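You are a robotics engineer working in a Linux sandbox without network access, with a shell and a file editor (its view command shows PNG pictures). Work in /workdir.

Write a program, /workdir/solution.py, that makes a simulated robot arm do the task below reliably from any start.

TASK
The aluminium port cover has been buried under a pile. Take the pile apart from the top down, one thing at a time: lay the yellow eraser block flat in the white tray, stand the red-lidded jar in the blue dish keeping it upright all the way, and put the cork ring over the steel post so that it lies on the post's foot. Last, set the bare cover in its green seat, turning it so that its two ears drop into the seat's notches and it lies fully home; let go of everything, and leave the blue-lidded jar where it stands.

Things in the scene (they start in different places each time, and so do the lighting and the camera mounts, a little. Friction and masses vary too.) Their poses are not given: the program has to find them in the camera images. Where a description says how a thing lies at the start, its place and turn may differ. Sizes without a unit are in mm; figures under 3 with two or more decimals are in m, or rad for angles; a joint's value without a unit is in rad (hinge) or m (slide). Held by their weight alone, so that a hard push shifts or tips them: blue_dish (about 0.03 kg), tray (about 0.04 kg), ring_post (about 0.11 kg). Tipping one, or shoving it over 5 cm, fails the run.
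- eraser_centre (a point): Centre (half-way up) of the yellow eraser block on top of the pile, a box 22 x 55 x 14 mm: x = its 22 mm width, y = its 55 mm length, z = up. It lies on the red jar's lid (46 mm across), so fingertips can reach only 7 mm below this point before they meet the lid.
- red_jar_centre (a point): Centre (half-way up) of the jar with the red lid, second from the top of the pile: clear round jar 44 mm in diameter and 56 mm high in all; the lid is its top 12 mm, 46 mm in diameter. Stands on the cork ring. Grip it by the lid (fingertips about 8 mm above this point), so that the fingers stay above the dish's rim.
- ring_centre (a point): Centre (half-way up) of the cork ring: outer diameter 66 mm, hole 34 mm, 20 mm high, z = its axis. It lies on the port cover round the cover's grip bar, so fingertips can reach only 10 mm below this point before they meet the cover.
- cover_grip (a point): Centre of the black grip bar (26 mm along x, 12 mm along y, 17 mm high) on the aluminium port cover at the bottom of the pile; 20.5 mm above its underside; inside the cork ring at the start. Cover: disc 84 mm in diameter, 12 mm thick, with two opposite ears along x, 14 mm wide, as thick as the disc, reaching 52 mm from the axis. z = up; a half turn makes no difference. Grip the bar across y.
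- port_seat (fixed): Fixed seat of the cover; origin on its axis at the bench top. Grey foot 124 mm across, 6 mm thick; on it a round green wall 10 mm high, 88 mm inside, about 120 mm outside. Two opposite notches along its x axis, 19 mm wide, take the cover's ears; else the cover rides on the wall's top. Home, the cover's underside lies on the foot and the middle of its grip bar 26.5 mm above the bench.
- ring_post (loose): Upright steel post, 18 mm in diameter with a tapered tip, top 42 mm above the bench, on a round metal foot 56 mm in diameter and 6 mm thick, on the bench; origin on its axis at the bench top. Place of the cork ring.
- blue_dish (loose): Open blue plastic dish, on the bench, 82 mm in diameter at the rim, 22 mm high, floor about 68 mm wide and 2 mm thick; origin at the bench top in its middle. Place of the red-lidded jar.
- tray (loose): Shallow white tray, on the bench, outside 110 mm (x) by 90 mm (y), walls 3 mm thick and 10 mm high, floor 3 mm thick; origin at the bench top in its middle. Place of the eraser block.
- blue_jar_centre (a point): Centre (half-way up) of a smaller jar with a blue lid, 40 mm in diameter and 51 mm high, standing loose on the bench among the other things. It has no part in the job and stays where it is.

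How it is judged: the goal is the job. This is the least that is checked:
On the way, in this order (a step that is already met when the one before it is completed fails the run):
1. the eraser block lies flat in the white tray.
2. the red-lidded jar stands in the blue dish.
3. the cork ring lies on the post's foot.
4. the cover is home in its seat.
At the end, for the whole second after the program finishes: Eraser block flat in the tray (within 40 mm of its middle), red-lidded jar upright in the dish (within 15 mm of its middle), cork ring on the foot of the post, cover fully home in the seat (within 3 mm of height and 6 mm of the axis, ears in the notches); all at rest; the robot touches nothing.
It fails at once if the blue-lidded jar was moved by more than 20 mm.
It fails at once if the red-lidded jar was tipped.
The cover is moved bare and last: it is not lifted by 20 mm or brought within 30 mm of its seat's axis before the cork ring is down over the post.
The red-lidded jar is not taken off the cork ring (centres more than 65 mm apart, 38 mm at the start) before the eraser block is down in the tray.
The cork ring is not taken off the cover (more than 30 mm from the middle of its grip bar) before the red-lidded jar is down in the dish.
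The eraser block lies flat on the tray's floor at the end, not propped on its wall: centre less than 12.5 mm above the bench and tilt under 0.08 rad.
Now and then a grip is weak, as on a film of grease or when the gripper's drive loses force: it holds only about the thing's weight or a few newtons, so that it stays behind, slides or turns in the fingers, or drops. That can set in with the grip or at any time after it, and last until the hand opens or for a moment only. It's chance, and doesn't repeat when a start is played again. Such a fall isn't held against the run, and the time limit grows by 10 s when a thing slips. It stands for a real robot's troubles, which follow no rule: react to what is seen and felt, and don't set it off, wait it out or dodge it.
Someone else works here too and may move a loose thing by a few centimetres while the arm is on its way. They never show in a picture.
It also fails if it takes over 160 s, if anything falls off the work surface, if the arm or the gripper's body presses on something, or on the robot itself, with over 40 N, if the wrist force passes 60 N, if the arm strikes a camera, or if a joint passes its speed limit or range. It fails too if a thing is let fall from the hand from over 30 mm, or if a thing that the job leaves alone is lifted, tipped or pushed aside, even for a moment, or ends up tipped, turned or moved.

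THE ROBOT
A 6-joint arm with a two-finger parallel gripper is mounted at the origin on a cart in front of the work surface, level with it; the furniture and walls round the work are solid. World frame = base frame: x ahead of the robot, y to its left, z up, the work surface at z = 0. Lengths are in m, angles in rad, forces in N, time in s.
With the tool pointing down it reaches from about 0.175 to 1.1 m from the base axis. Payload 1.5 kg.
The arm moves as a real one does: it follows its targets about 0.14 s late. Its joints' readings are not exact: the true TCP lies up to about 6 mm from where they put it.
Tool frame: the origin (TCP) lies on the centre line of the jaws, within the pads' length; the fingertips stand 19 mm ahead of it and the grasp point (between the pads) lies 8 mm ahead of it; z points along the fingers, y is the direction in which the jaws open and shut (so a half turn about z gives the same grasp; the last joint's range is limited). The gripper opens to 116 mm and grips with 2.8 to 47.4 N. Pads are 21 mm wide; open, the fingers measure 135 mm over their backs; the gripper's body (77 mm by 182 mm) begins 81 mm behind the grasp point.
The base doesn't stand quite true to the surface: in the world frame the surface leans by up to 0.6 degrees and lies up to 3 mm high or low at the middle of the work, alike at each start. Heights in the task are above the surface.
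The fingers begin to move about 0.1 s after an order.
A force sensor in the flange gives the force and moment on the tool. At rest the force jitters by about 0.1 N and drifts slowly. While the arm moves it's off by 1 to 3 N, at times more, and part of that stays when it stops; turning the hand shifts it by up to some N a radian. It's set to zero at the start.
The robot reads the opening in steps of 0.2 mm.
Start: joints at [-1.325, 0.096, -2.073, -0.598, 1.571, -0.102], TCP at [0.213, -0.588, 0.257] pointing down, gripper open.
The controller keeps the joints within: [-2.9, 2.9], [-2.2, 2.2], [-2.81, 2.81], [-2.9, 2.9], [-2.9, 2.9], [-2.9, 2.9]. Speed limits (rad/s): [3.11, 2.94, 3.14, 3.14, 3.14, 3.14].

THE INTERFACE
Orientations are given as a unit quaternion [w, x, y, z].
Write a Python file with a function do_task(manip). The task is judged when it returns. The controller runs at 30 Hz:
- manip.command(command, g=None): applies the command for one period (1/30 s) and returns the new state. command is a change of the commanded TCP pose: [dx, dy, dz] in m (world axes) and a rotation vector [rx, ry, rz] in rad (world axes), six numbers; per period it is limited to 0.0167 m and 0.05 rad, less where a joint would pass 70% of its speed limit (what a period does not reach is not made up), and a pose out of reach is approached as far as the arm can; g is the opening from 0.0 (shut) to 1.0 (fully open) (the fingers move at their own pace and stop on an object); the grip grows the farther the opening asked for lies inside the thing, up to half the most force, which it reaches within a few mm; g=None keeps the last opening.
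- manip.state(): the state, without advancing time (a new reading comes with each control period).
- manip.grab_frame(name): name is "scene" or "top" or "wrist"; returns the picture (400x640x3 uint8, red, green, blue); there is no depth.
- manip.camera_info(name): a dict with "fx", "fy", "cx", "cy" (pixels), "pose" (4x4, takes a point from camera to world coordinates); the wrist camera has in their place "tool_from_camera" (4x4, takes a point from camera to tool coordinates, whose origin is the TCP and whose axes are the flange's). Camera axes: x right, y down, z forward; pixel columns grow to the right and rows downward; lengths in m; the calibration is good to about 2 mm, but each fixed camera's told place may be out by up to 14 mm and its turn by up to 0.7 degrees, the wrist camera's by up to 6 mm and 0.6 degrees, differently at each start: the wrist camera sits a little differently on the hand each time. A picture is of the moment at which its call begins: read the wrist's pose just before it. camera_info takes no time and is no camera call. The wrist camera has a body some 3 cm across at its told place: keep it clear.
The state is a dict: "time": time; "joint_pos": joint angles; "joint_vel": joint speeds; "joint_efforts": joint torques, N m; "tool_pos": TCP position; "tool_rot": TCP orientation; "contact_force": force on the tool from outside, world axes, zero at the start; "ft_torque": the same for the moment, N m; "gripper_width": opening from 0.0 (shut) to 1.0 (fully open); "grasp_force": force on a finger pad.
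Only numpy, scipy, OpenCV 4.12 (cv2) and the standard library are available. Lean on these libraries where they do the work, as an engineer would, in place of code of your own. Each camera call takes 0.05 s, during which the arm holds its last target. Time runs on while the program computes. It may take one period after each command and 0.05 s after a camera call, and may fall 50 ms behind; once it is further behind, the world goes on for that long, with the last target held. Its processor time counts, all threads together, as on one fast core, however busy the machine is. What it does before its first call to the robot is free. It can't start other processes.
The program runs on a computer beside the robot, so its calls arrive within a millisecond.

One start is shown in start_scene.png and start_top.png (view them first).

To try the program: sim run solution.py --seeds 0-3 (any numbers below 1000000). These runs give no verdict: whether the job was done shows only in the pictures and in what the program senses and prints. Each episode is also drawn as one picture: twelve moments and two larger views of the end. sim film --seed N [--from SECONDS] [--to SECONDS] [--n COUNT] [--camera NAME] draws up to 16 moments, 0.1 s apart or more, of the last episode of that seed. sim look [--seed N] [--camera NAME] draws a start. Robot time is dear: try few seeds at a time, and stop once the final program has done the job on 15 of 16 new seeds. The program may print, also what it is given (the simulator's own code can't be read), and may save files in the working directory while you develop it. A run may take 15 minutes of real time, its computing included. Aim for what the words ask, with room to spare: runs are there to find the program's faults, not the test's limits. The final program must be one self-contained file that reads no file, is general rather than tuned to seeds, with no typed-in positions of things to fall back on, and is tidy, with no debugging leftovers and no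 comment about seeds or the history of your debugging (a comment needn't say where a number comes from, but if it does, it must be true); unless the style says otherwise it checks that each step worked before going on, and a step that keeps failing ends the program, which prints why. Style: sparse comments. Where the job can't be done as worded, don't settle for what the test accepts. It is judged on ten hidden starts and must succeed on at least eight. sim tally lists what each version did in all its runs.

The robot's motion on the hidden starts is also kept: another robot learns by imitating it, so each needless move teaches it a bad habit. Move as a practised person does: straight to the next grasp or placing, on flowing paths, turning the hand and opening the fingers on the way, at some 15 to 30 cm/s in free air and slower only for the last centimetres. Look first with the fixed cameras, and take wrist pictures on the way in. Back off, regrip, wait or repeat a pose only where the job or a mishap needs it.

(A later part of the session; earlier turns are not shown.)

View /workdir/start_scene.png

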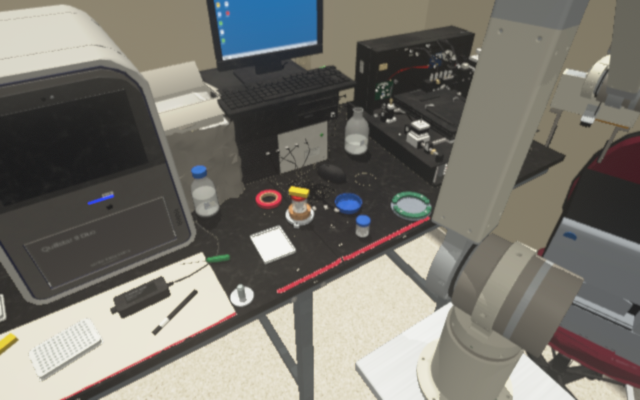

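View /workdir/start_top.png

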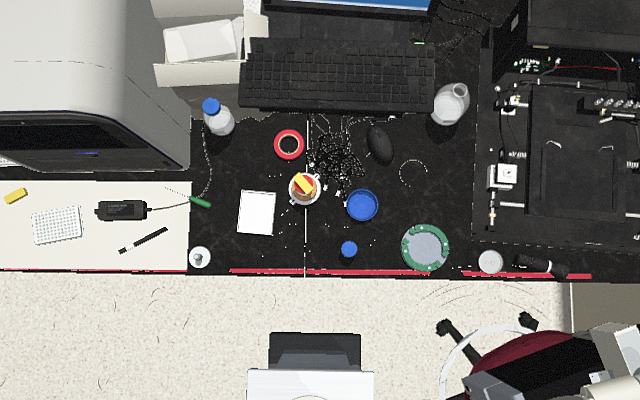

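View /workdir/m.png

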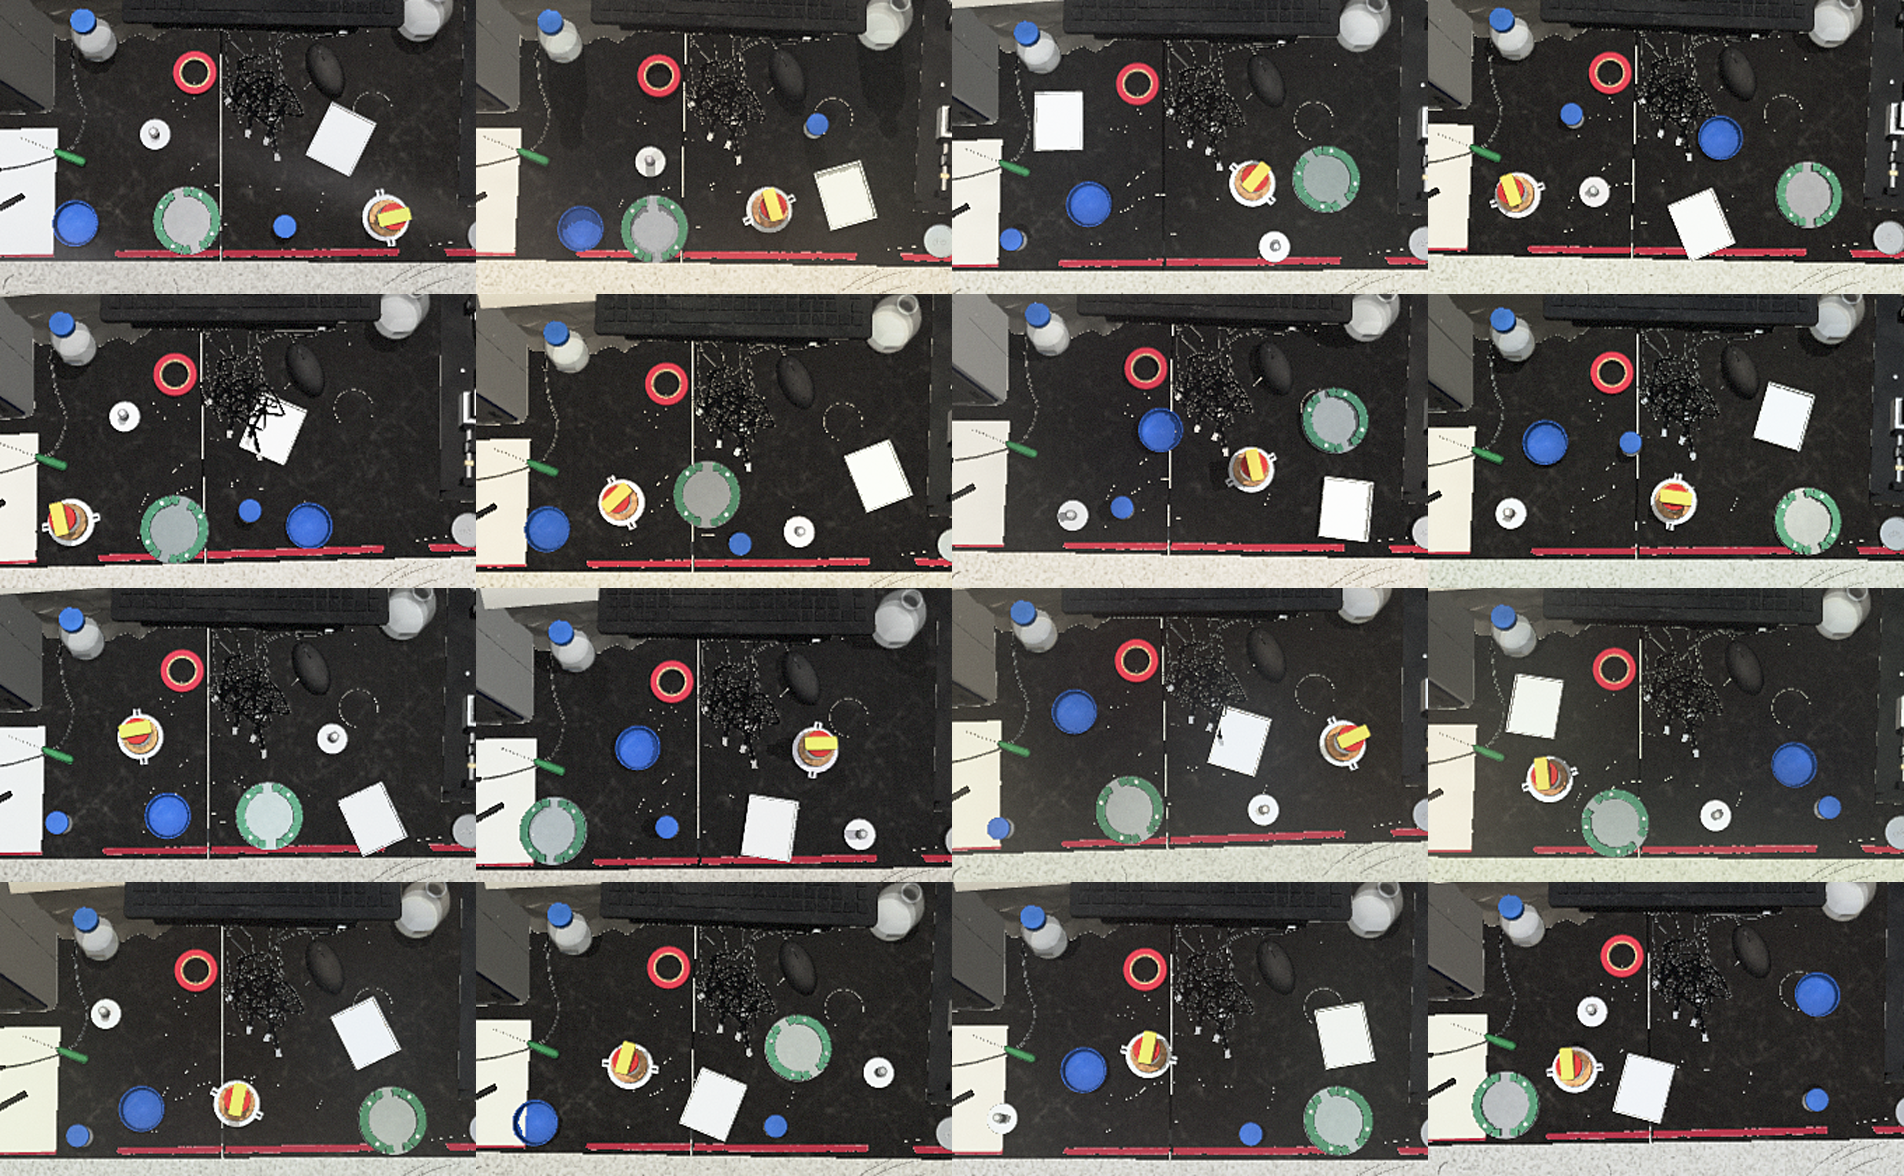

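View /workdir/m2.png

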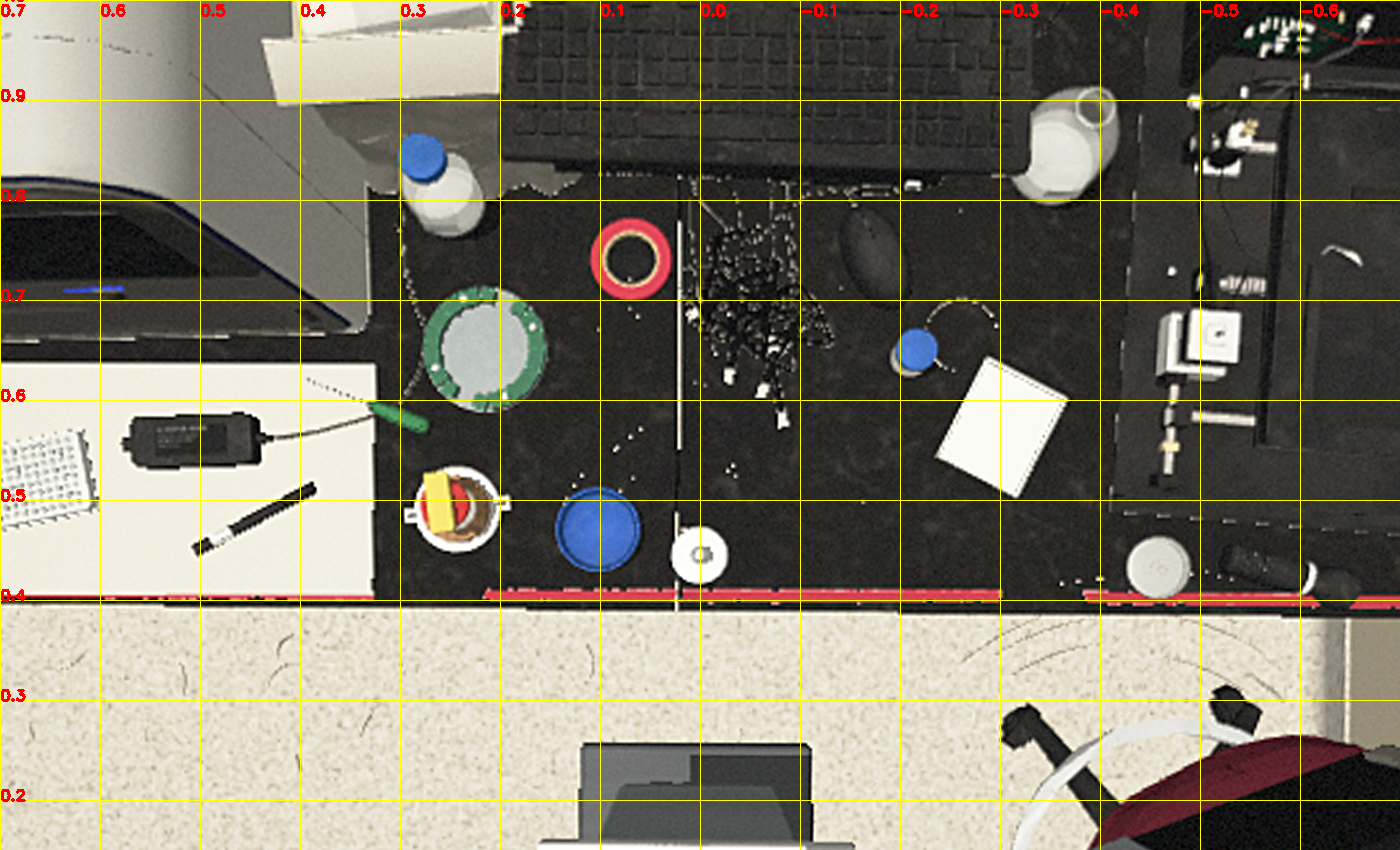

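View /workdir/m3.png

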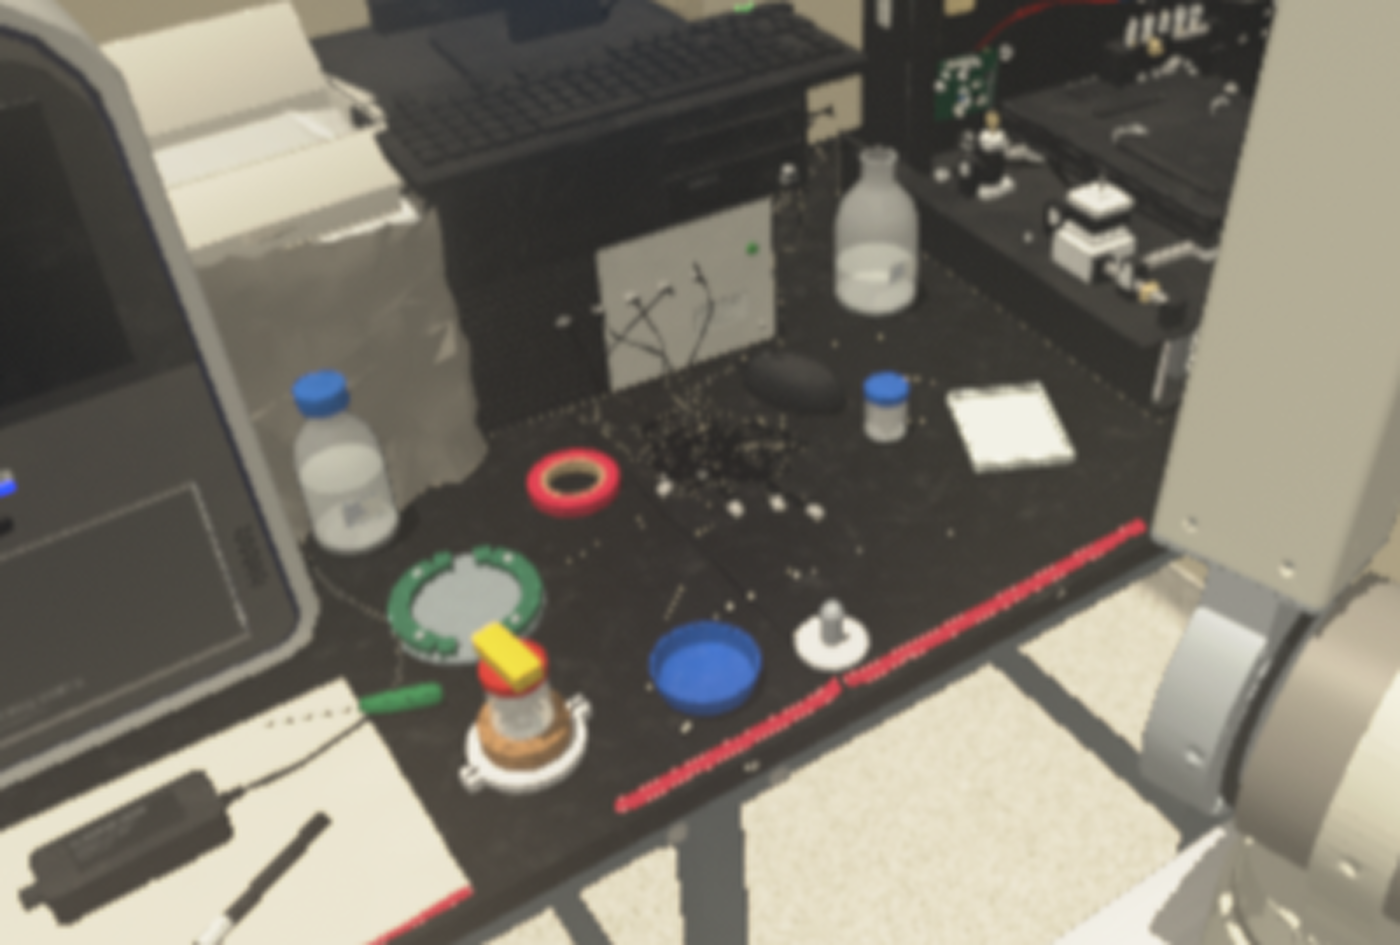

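```bash
cd /workdir; cat > probe2.py <<'E'
import numpy as np, pickle
from scipy.spatial.transform import Rotation as Ro
def do_task(m):
    s=m.state(); R=Ro.from_quat(s['tool_rot'],scalar_first=True).as_matrix()
    c=np.r_[s['tool_pos'],np.arctan2(R[1,0],R[0,0])]
    log=[];F=[]
    def snap(tag):
        st=m.state(); im=m.grab_frame('wrist'); F.append((tag,st,im,m.state()['time']))
    def go(*q,g=None,n=0,settle=10):
        nonlocal c
        q=np.array(q);d=q-c
        N=int(max(np.linalg.norm(d[:3])/.3,abs(d[3])/1.3,.3)*1.6*30)
        c0=c.copy()
        for i in range(1,N+1+settle):
            u=min(i/N,1);t=c0+d*(3*u*u-2*u**3);e=t-c;c=t
            st=m.command([*e[:3],0,0,e[3]],g);log.append((c.copy(),st))
            if n and i%n==0: snap('mv')
        snap('rest')
    go(.47,-.27,.2,-.5)
    go(.47,0,.16,0,n=12)
    go(.492,.243,.18,0)
    go(.492,.243,.14,0)
    go(.492,.243,.14,1.2,n=15)
    go(.492,.243,.14,-1.2)
    go(.6,.2,.14,-1.2)
    go(.6,.2,.08,-1.2)
    go(.55,0.1,.1,0)
    go(.447,0,.1,0)
    for g in (.75,.5,.25,0): go(.447,0,.1,0,g=g)
    pickle.dump((log,F,m.camera_info('wrist')),open('/workdir/d/e0.pk','wb'))
E
sim run probe2.py --seeds 0; python3 -c "
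import pickle,cv2,numpy as np
np.set_printoptions(precision=4,suppress=True,linewidth=200)
log,F,ci=pickle.load(open('d/e0.pk','rb'))
for t,s,im,t2 in F: print(t,round(s['time'],3),round(t2,3),s['tool_pos'],s['tool_rot'],s['contact_force'],s['gripper_width'],s['joint_pos'])
for c,s in log[:90:3]: print(round(s['time'],3),c,s['tool_pos'],s['contact_force'])
I=[f[2][:,:,::-1] for f in F]
I+=[I[0]*0]*(-len(I)%3)
cv2.imwrite('m.png',np.vstack([np.hstack(I[i:i+3]) for i in range(0,12,3)]))
cv2.imwrite('m2.png',np.vstack([np.hstack(I[i:i+3]) for i in range(12,len(I),3)]))
"
```

View /workdir/m.png

View /workdir/m2.png

```text
seed 0: ran (21.92 s)
  peaks (forces smoothed over 0.04 s; joint_speed as a share of its limit): {'wrist_N': 1.46, 'joint_speed': 0.43}
seed 0 drawn, picture: /workdir/pics/film_3_0.png
1 run
rest 2.5 2.55 [ 0.4694 -0.2705  0.2005] [-0.0001  0.9688 -0.2477 -0.0002] [-4.466  -0.7309 -0.1101] 0.9992932253059819 [-0.6409  0.0181 -2.3035 -0.7503  1.5708 -0.1404]
mv 2.95 3.0 [ 0.4728 -0.247   0.1977] [ 0.0003  0.9743 -0.2252  0.0008] [-3.8847 -1.4285  0.4801] 0.9992932253059819 [-0.6015  0.0059 -2.3248 -0.7615  1.5708 -0.1472]
mv 3.4 3.45 [ 0.4709 -0.1499  0.1833] [ 0.0001  0.9904 -0.1383  0.0004] [-5.8225 -2.3252  0.5115] 0.9992932253059819 [-0.4378 -0.0487 -2.4184 -0.7997  1.5708 -0.1604]
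mv 3.85 3.9 [ 0.4706 -0.0453  0.1687] [ 0.0002  0.9992 -0.0402  0.0012] [-5.4419 -2.4532  0.0658] 0.9992932253059819 [-0.2315 -0.0622 -2.4752 -0.8445  1.5708 -0.151 ]
mv 4.3 4.35 [ 0.4702 -0.0011  0.1613] [ 0.      1.     -0.0003  0.0004] [-5.9498 -2.8356 -0.0499] 0.9992932253059819 [-0.1387 -0.049  -2.4847 -0.8657  1.5708 -0.1381]
rest 4.517 4.567 [ 0.4702 -0.0009  0.161 ] [ 0.      1.     -0.0004  0.0002] [-6.2818 -2.9807 -0.3888] 0.9992932253059819 [-0.1382 -0.0481 -2.4847 -0.8663  1.5708 -0.1375]
rest 6.2 6.25 [0.4915 0.242  0.1803] [ 0.0001  1.     -0.0002 -0.0002] [-6.2725 -2.6618 -0.2531] 0.9992932253059819 [ 0.3405  0.071  -2.3051 -0.8049  1.5708  0.341 ]
rest 7.05 7.1 [0.4927 0.2424 0.1408] [ 0.0001  1.     -0.0003 -0.0002] [-6.1984 -2.8789  0.1667] 0.9992932253059819 [ 0.3406  0.1595 -2.3242 -0.9125  1.5708  0.3412]
mv 7.6 7.65 [0.4917 0.2427 0.1401] [ 0.0002  0.9954  0.0958 -0.0006] [-6.4992 -3.5719 -0.2561] 0.9992932253059819 [ 0.3416  0.1595 -2.3258 -0.9132  1.5708  0.1497]
mv 8.15 8.2 [0.4917 0.2427 0.1401] [-0.      0.9295  0.3689 -0.0006] [-7.4147 -7.2711  0.0786] 0.9992932253059819 [ 0.3416  0.1595 -2.3258 -0.9132  1.5708 -0.4141]
mv 8.7 8.75 [0.4917 0.2426 0.1401] [-0.0002  0.8335  0.5525 -0.0006] [-5.7588 -9.3768  0.1526] 0.9992932253059819 [ 0.3416  0.1595 -2.3258 -0.9132  1.5708 -0.8291]
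rest 9.05 9.1 [0.4917 0.2427 0.1401] [-0.0002  0.8254  0.5645 -0.0006] [-5.7653 -9.4966 -0.0501] 0.9992932253059819 [ 0.3416  0.1595 -2.3258 -0.9132  1.5708 -0.8581]
rest 12.367 12.417 [0.4917 0.2426 0.1401] [ 0.0005  0.8256 -0.5643 -0.0004] [ 0.0406  0.1741 -0.0201] 0.9992932253059819 [ 0.3416  0.1595 -2.3258 -0.9132  1.5708  1.5407]
rest 13.35 13.4 [0.5988 0.2003 0.1412] [-0.0005  0.8256 -0.5643  0.0005] [-0.4884  0.0408  0.1409] 0.9992932253059819 [ 0.2213  0.2983 -2.1372 -0.8662  1.5708  1.4205]
rest 14.2 14.25 [0.6011 0.1997 0.0812] [-0.0001  0.8253 -0.5647  0.0001] [0.0663 0.3702 0.116 ] 0.9992932253059819 [ 0.2197  0.4223 -2.1461 -0.9979  1.5708  1.4199]
rest 16.05 16.1 [0.55   0.0996 0.1   ] [ 0.0001  1.     -0.0003 -0.0007] [-6.4429 -2.4549 -0.2339] 0.9992932253059819 [ 0.0646  0.2724 -2.315  -1.0151  1.5708  0.0652]
rest 17.167 17.217 [ 0.4476 -0.0002  0.101 ] [0.     1.     0.0001 0.0003] [-6.1287 -2.5844  0.2251] 0.9992932253059819 [-0.1438  0.0858 -2.5625 -1.078   1.5708 -0.144 ]
rest 18.017 18.067 [ 0.4468 -0.0001  0.1005] [-0.0001  1.      0.0003 -0.0003] [-6.2948 -2.536  -0.0849] 0.7502068608860541 [-0.1439  0.0858 -2.5637 -1.078   1.5708 -0.1444]
rest 18.867 18.917 [ 0.4467 -0.0006  0.1005] [-0.0001  1.     -0.0003 -0.0004] [-5.6951 -2.7328  0.3126] 0.49964661265299093 [-0.145   0.0858 -2.5638 -1.0781  1.5708 -0.1444]
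rest 19.717 19.767 [ 0.4467 -0.0006  0.1005] [-0.0001  1.     -0.0003 -0.0004] [-5.9322 -2.6739  0.5097] 0.2505602482330633 [-0.145   0.0858 -2.5638 -1.078   1.5708 -0.1444]
rest 20.567 20.617 [ 0.4467 -0.0006  0.1005] [-0.0001  1.     -0.0003 -0.0004] [-5.9036 -2.723   0.1819] 0.004421651439406999 [-0.1449  0.0858 -2.5638 -1.0781  1.5708 -0.1444]
0.033 [ 0.2131 -0.5869  0.2567 -1.2225] [ 0.2129 -0.5872  0.2567] [ 0.2683  0.1144 -0.0605]
0.133 [ 0.2157 -0.5837  0.2561 -1.2151] [ 0.2129 -0.5872  0.2567] [-0.1946 -0.1882  0.1475]
0.233 [ 0.2212 -0.5769  0.2549 -1.1996] [ 0.2138 -0.5866  0.2573] [-0.8951 -0.609  -0.2526]
0.333 [ 0.2293 -0.567   0.2531 -1.1769] [ 0.2182 -0.5813  0.2568] [-1.0031 -0.334   0.2839]
0.433 [ 0.2396 -0.5542  0.2508 -1.1478] [ 0.2259 -0.5716  0.2549] [-0.8568 -0.759   0.3491]
0.533 [ 0.2519 -0.539   0.2481 -1.1131] [ 0.236  -0.5589  0.2523] [-1.0111  0.386  -1.1693]
0.633 [ 0.2659 -0.5217  0.245  -1.0738] [ 0.2481 -0.5442  0.2498] [-1.3653  0.4834 -0.5027]
0.733 [ 0.2813 -0.5028  0.2416 -1.0306] [ 0.2618 -0.5276  0.2469] [-1.9104 -0.6178 -0.1741]
0.833 [ 0.2977 -0.4825  0.238  -0.9844] [ 0.2767 -0.5092  0.2437] [-2.4963 -0.6899  0.3562]
0.933 [ 0.3149 -0.4613  0.2342 -0.9361] [ 0.2927 -0.4895  0.2402] [-1.8494 -0.4286 -1.2288]
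1.033 [ 0.3325 -0.4396  0.2303 -0.8865] [ 0.3095 -0.4687  0.2365] [-1.642   0.5323  0.7839]
1.133 [ 0.3503 -0.4176  0.2264 -0.8365] [ 0.3269 -0.4471  0.2326] [-1.6387  0.552  -0.2822]
1.233 [ 0.368  -0.3959  0.2225 -0.7869] [ 0.3445 -0.4252  0.2287] [-2.4354  0.061  -0.3731]
1.333 [ 0.3852 -0.3747  0.2187 -0.7386] [ 0.3621 -0.4034  0.2248] [-3.7613  0.118  -0.3429]
1.433 [ 0.4016 -0.3544  0.2151 -0.6924] [ 0.3793 -0.382   0.221 ] [-2.5438 -1.1207 -0.3244]
1.533 [ 0.4169 -0.3355  0.2117 -0.6492] [ 0.3959 -0.3614  0.2181] [-3.9092  0.3531 -0.5499]
1.633 [ 0.4309 -0.3182  0.2086 -0.6099] [ 0.4117 -0.3421  0.2167] [-3.2636 -0.4118  0.9643]
1.733 [ 0.4433 -0.303   0.2059 -0.5752] [ 0.4263 -0.3243  0.2145] [-2.9211  0.2201 -0.1786]
1.833 [ 0.4536 -0.2902  0.2036 -0.5461] [ 0.4391 -0.3082  0.2116] [-3.7095 -0.3263 -0.1295]
1.933 [ 0.4617 -0.2802  0.2018 -0.5233] [ 0.4497 -0.2941  0.2086] [-3.0466 -0.3222  0.2578]
2.033 [ 0.4672 -0.2735  0.2006 -0.5079] [ 0.4577 -0.2826  0.2051] [-3.2184 -0.0693  0.1041]
2.133 [ 0.4698 -0.2702  0.2    -0.5005] [ 0.4629 -0.2742  0.2011] [-4.1781 -0.3638  0.0092]
2.233 [ 0.47 -0.27  0.2  -0.5 ] [ 0.4658 -0.2697  0.1985] [-4.5169 -0.1195 -0.2608]
2.333 [ 0.47 -0.27  0.2  -0.5 ] [ 0.4678 -0.2693  0.1989] [-4.1636 -0.0245 -0.1798]
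2.433 [ 0.47 -0.27  0.2  -0.5 ] [ 0.469  -0.2702  0.2001] [-4.4465 -0.7059 -0.3425]
2.583 [ 0.47   -0.2696  0.1999 -0.4992] [ 0.4696 -0.2706  0.2007] [-4.1497 -0.5449 -0.3341]
2.683 [ 0.47   -0.2634  0.199  -0.4878] [ 0.4698 -0.2703  0.2007] [-4.5391 -1.0293 -0.4817]
2.783 [ 0.47   -0.2509  0.1972 -0.4646] [ 0.472  -0.2674  0.2011] [-3.569  -1.3643 -0.8245]
2.883 [ 0.47   -0.233   0.1945 -0.4315] [ 0.4736 -0.258   0.1999] [-3.8936 -2.3701  0.3134]
3.033 [ 0.47   -0.2109  0.1912 -0.3905] [ 0.4713 -0.231   0.1947] [-4.0447 -1.0642  0.6716]
```

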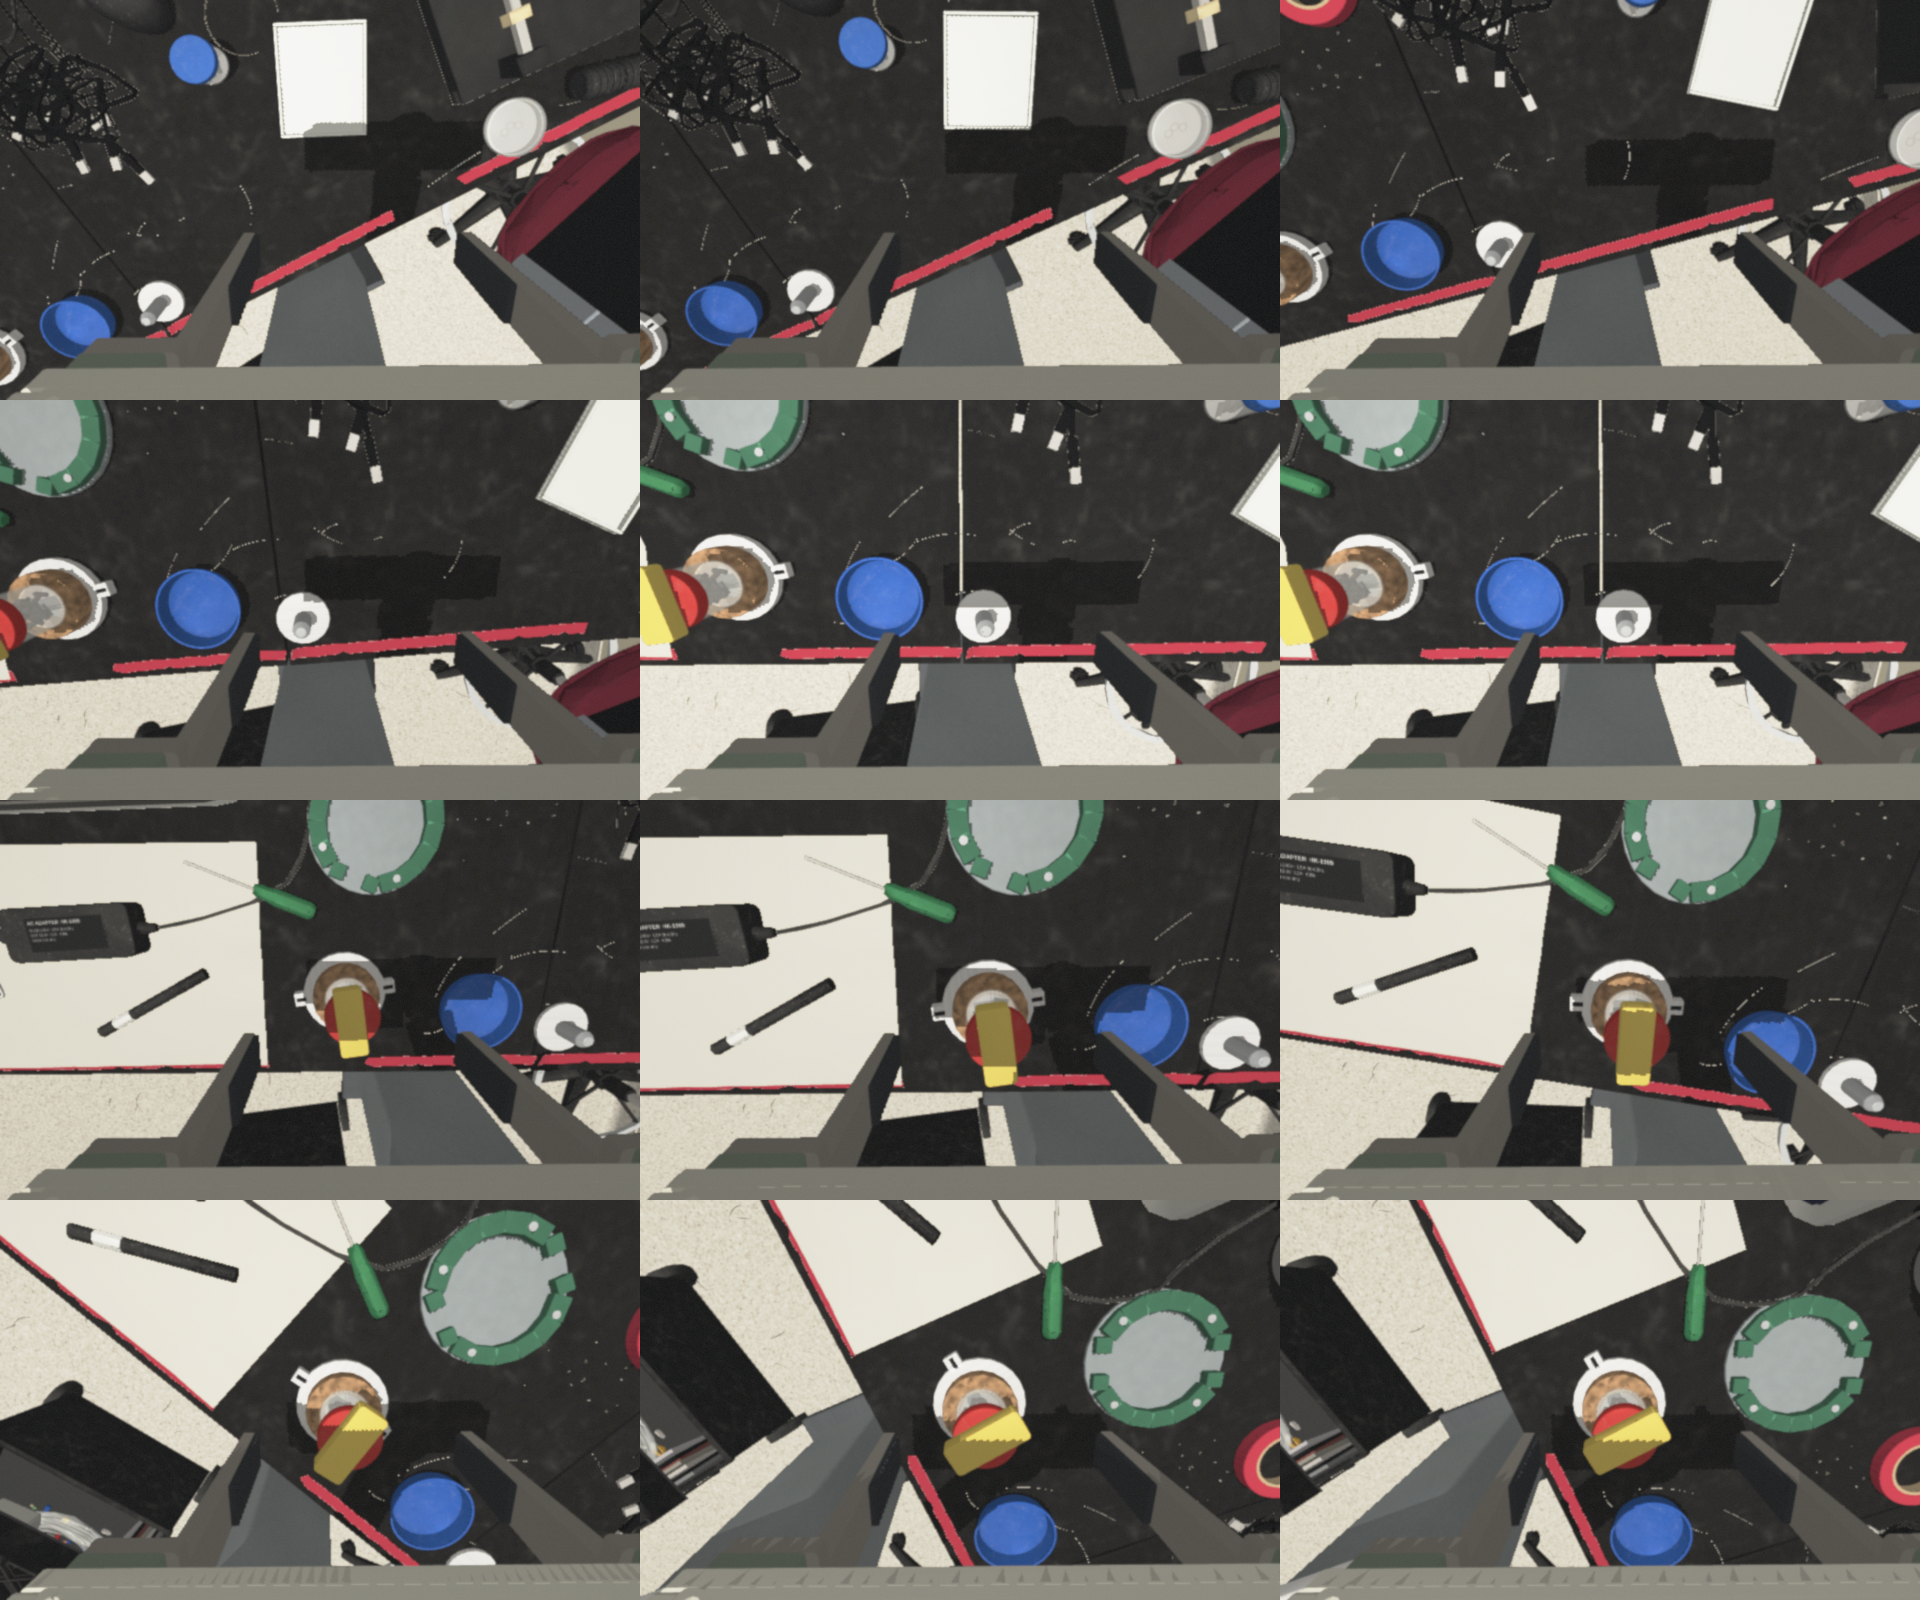

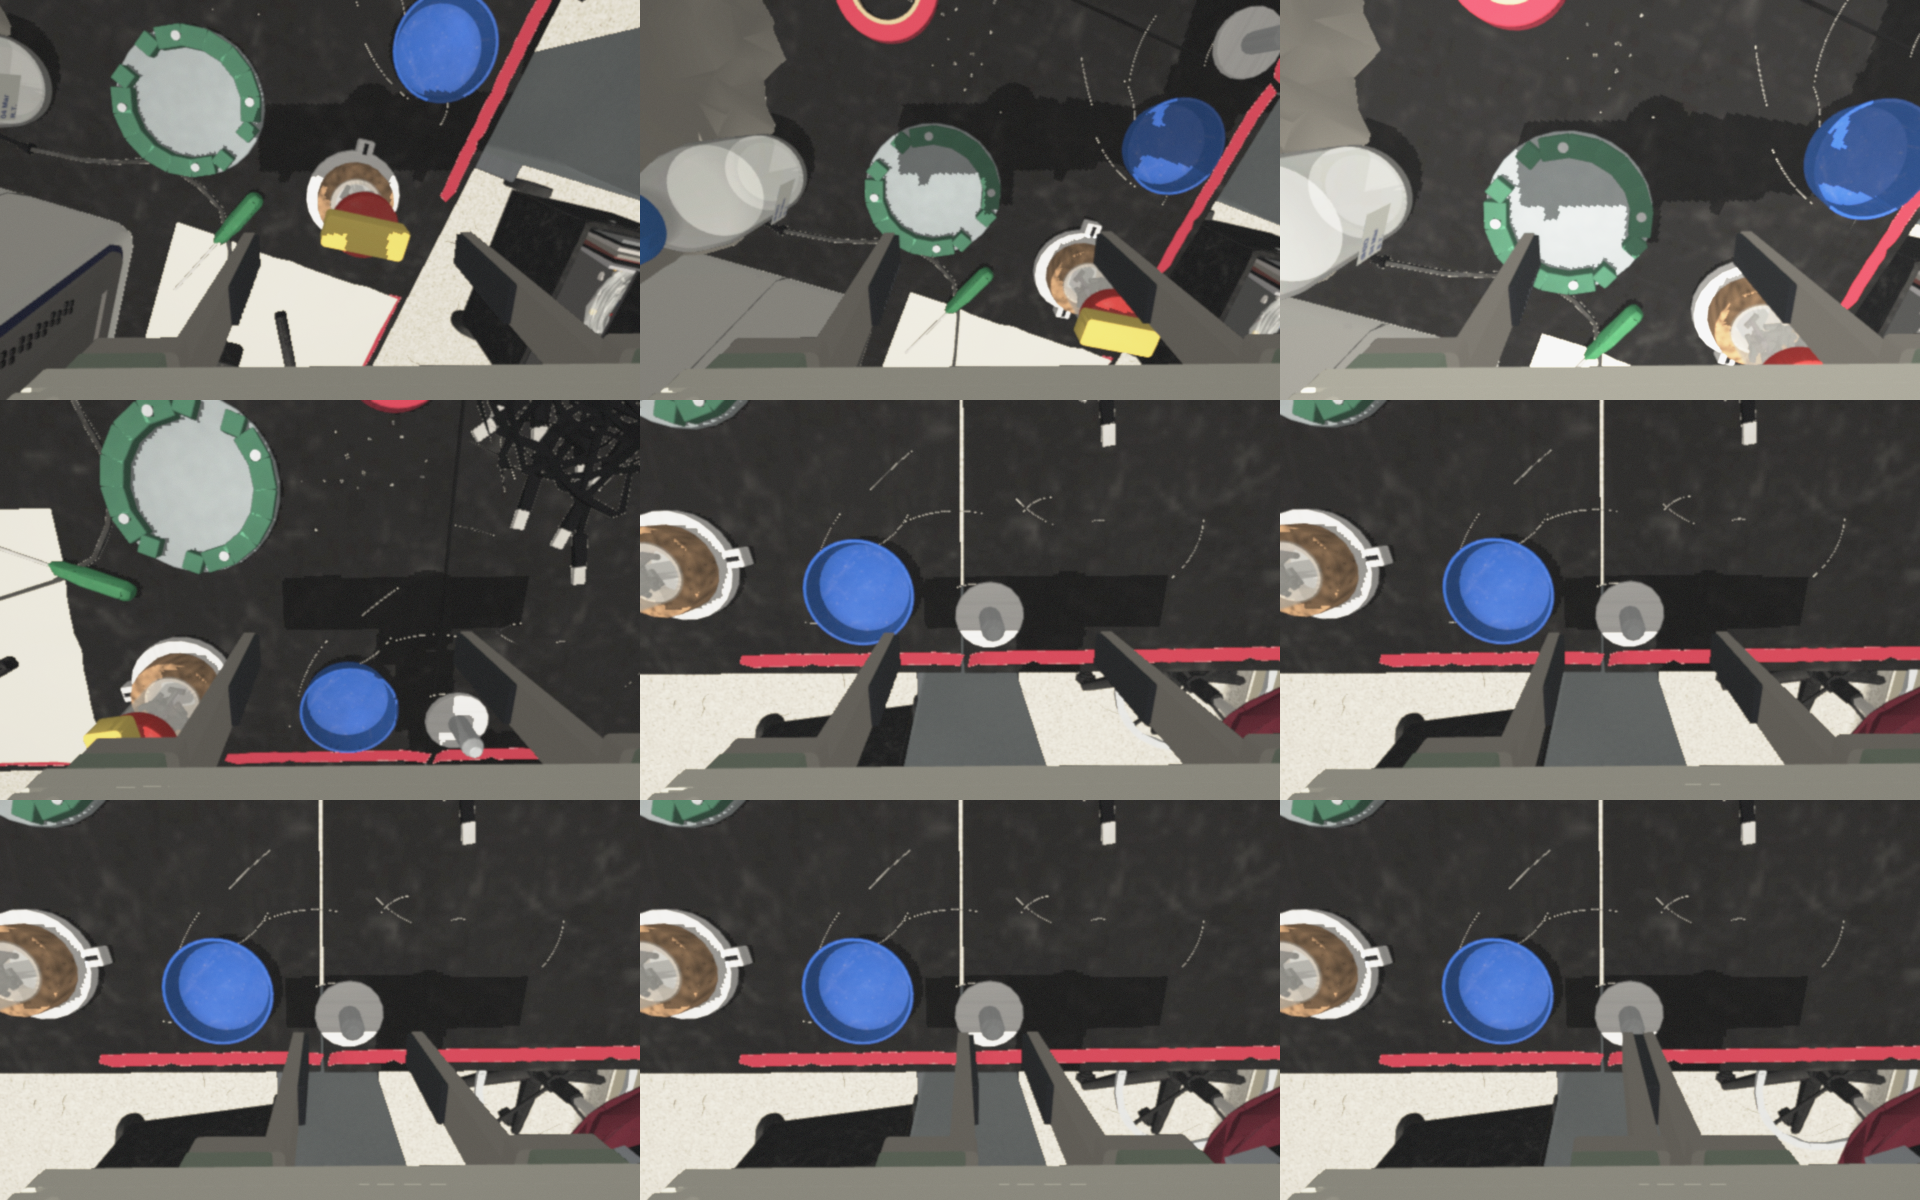

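```bash
cd /workdir; python3 -c "
import pickle,cv2,numpy as np
log,F,ci=pickle.load(open('d/e0.pk','rb'))
I=[f[2][:,:,::-1] for f in F]
g=lambda a:(255*(a/255.)**.6).astype('uint8')
z=lambda a,k:cv2.resize(a,None,fx=k,fy=k,interpolation=cv2.INTER_CUBIC)
D=[pickle.load(open(f'd/s{i}.pk','rb'))['wrist'][0][:,:,::-1] for i in (0,1)]
cv2.imwrite('m.png',np.vstack([z(g(a[215:400,0:640]),3) for a in (I[7],D[0],D[1])]))
cv2.imwrite('m2.png',np.hstack([z(I[15][0:200,90:290],4),z(I[11][140:340,260:460],4)]))
"
```

View /workdir/m.png

View /workdir/m2.png

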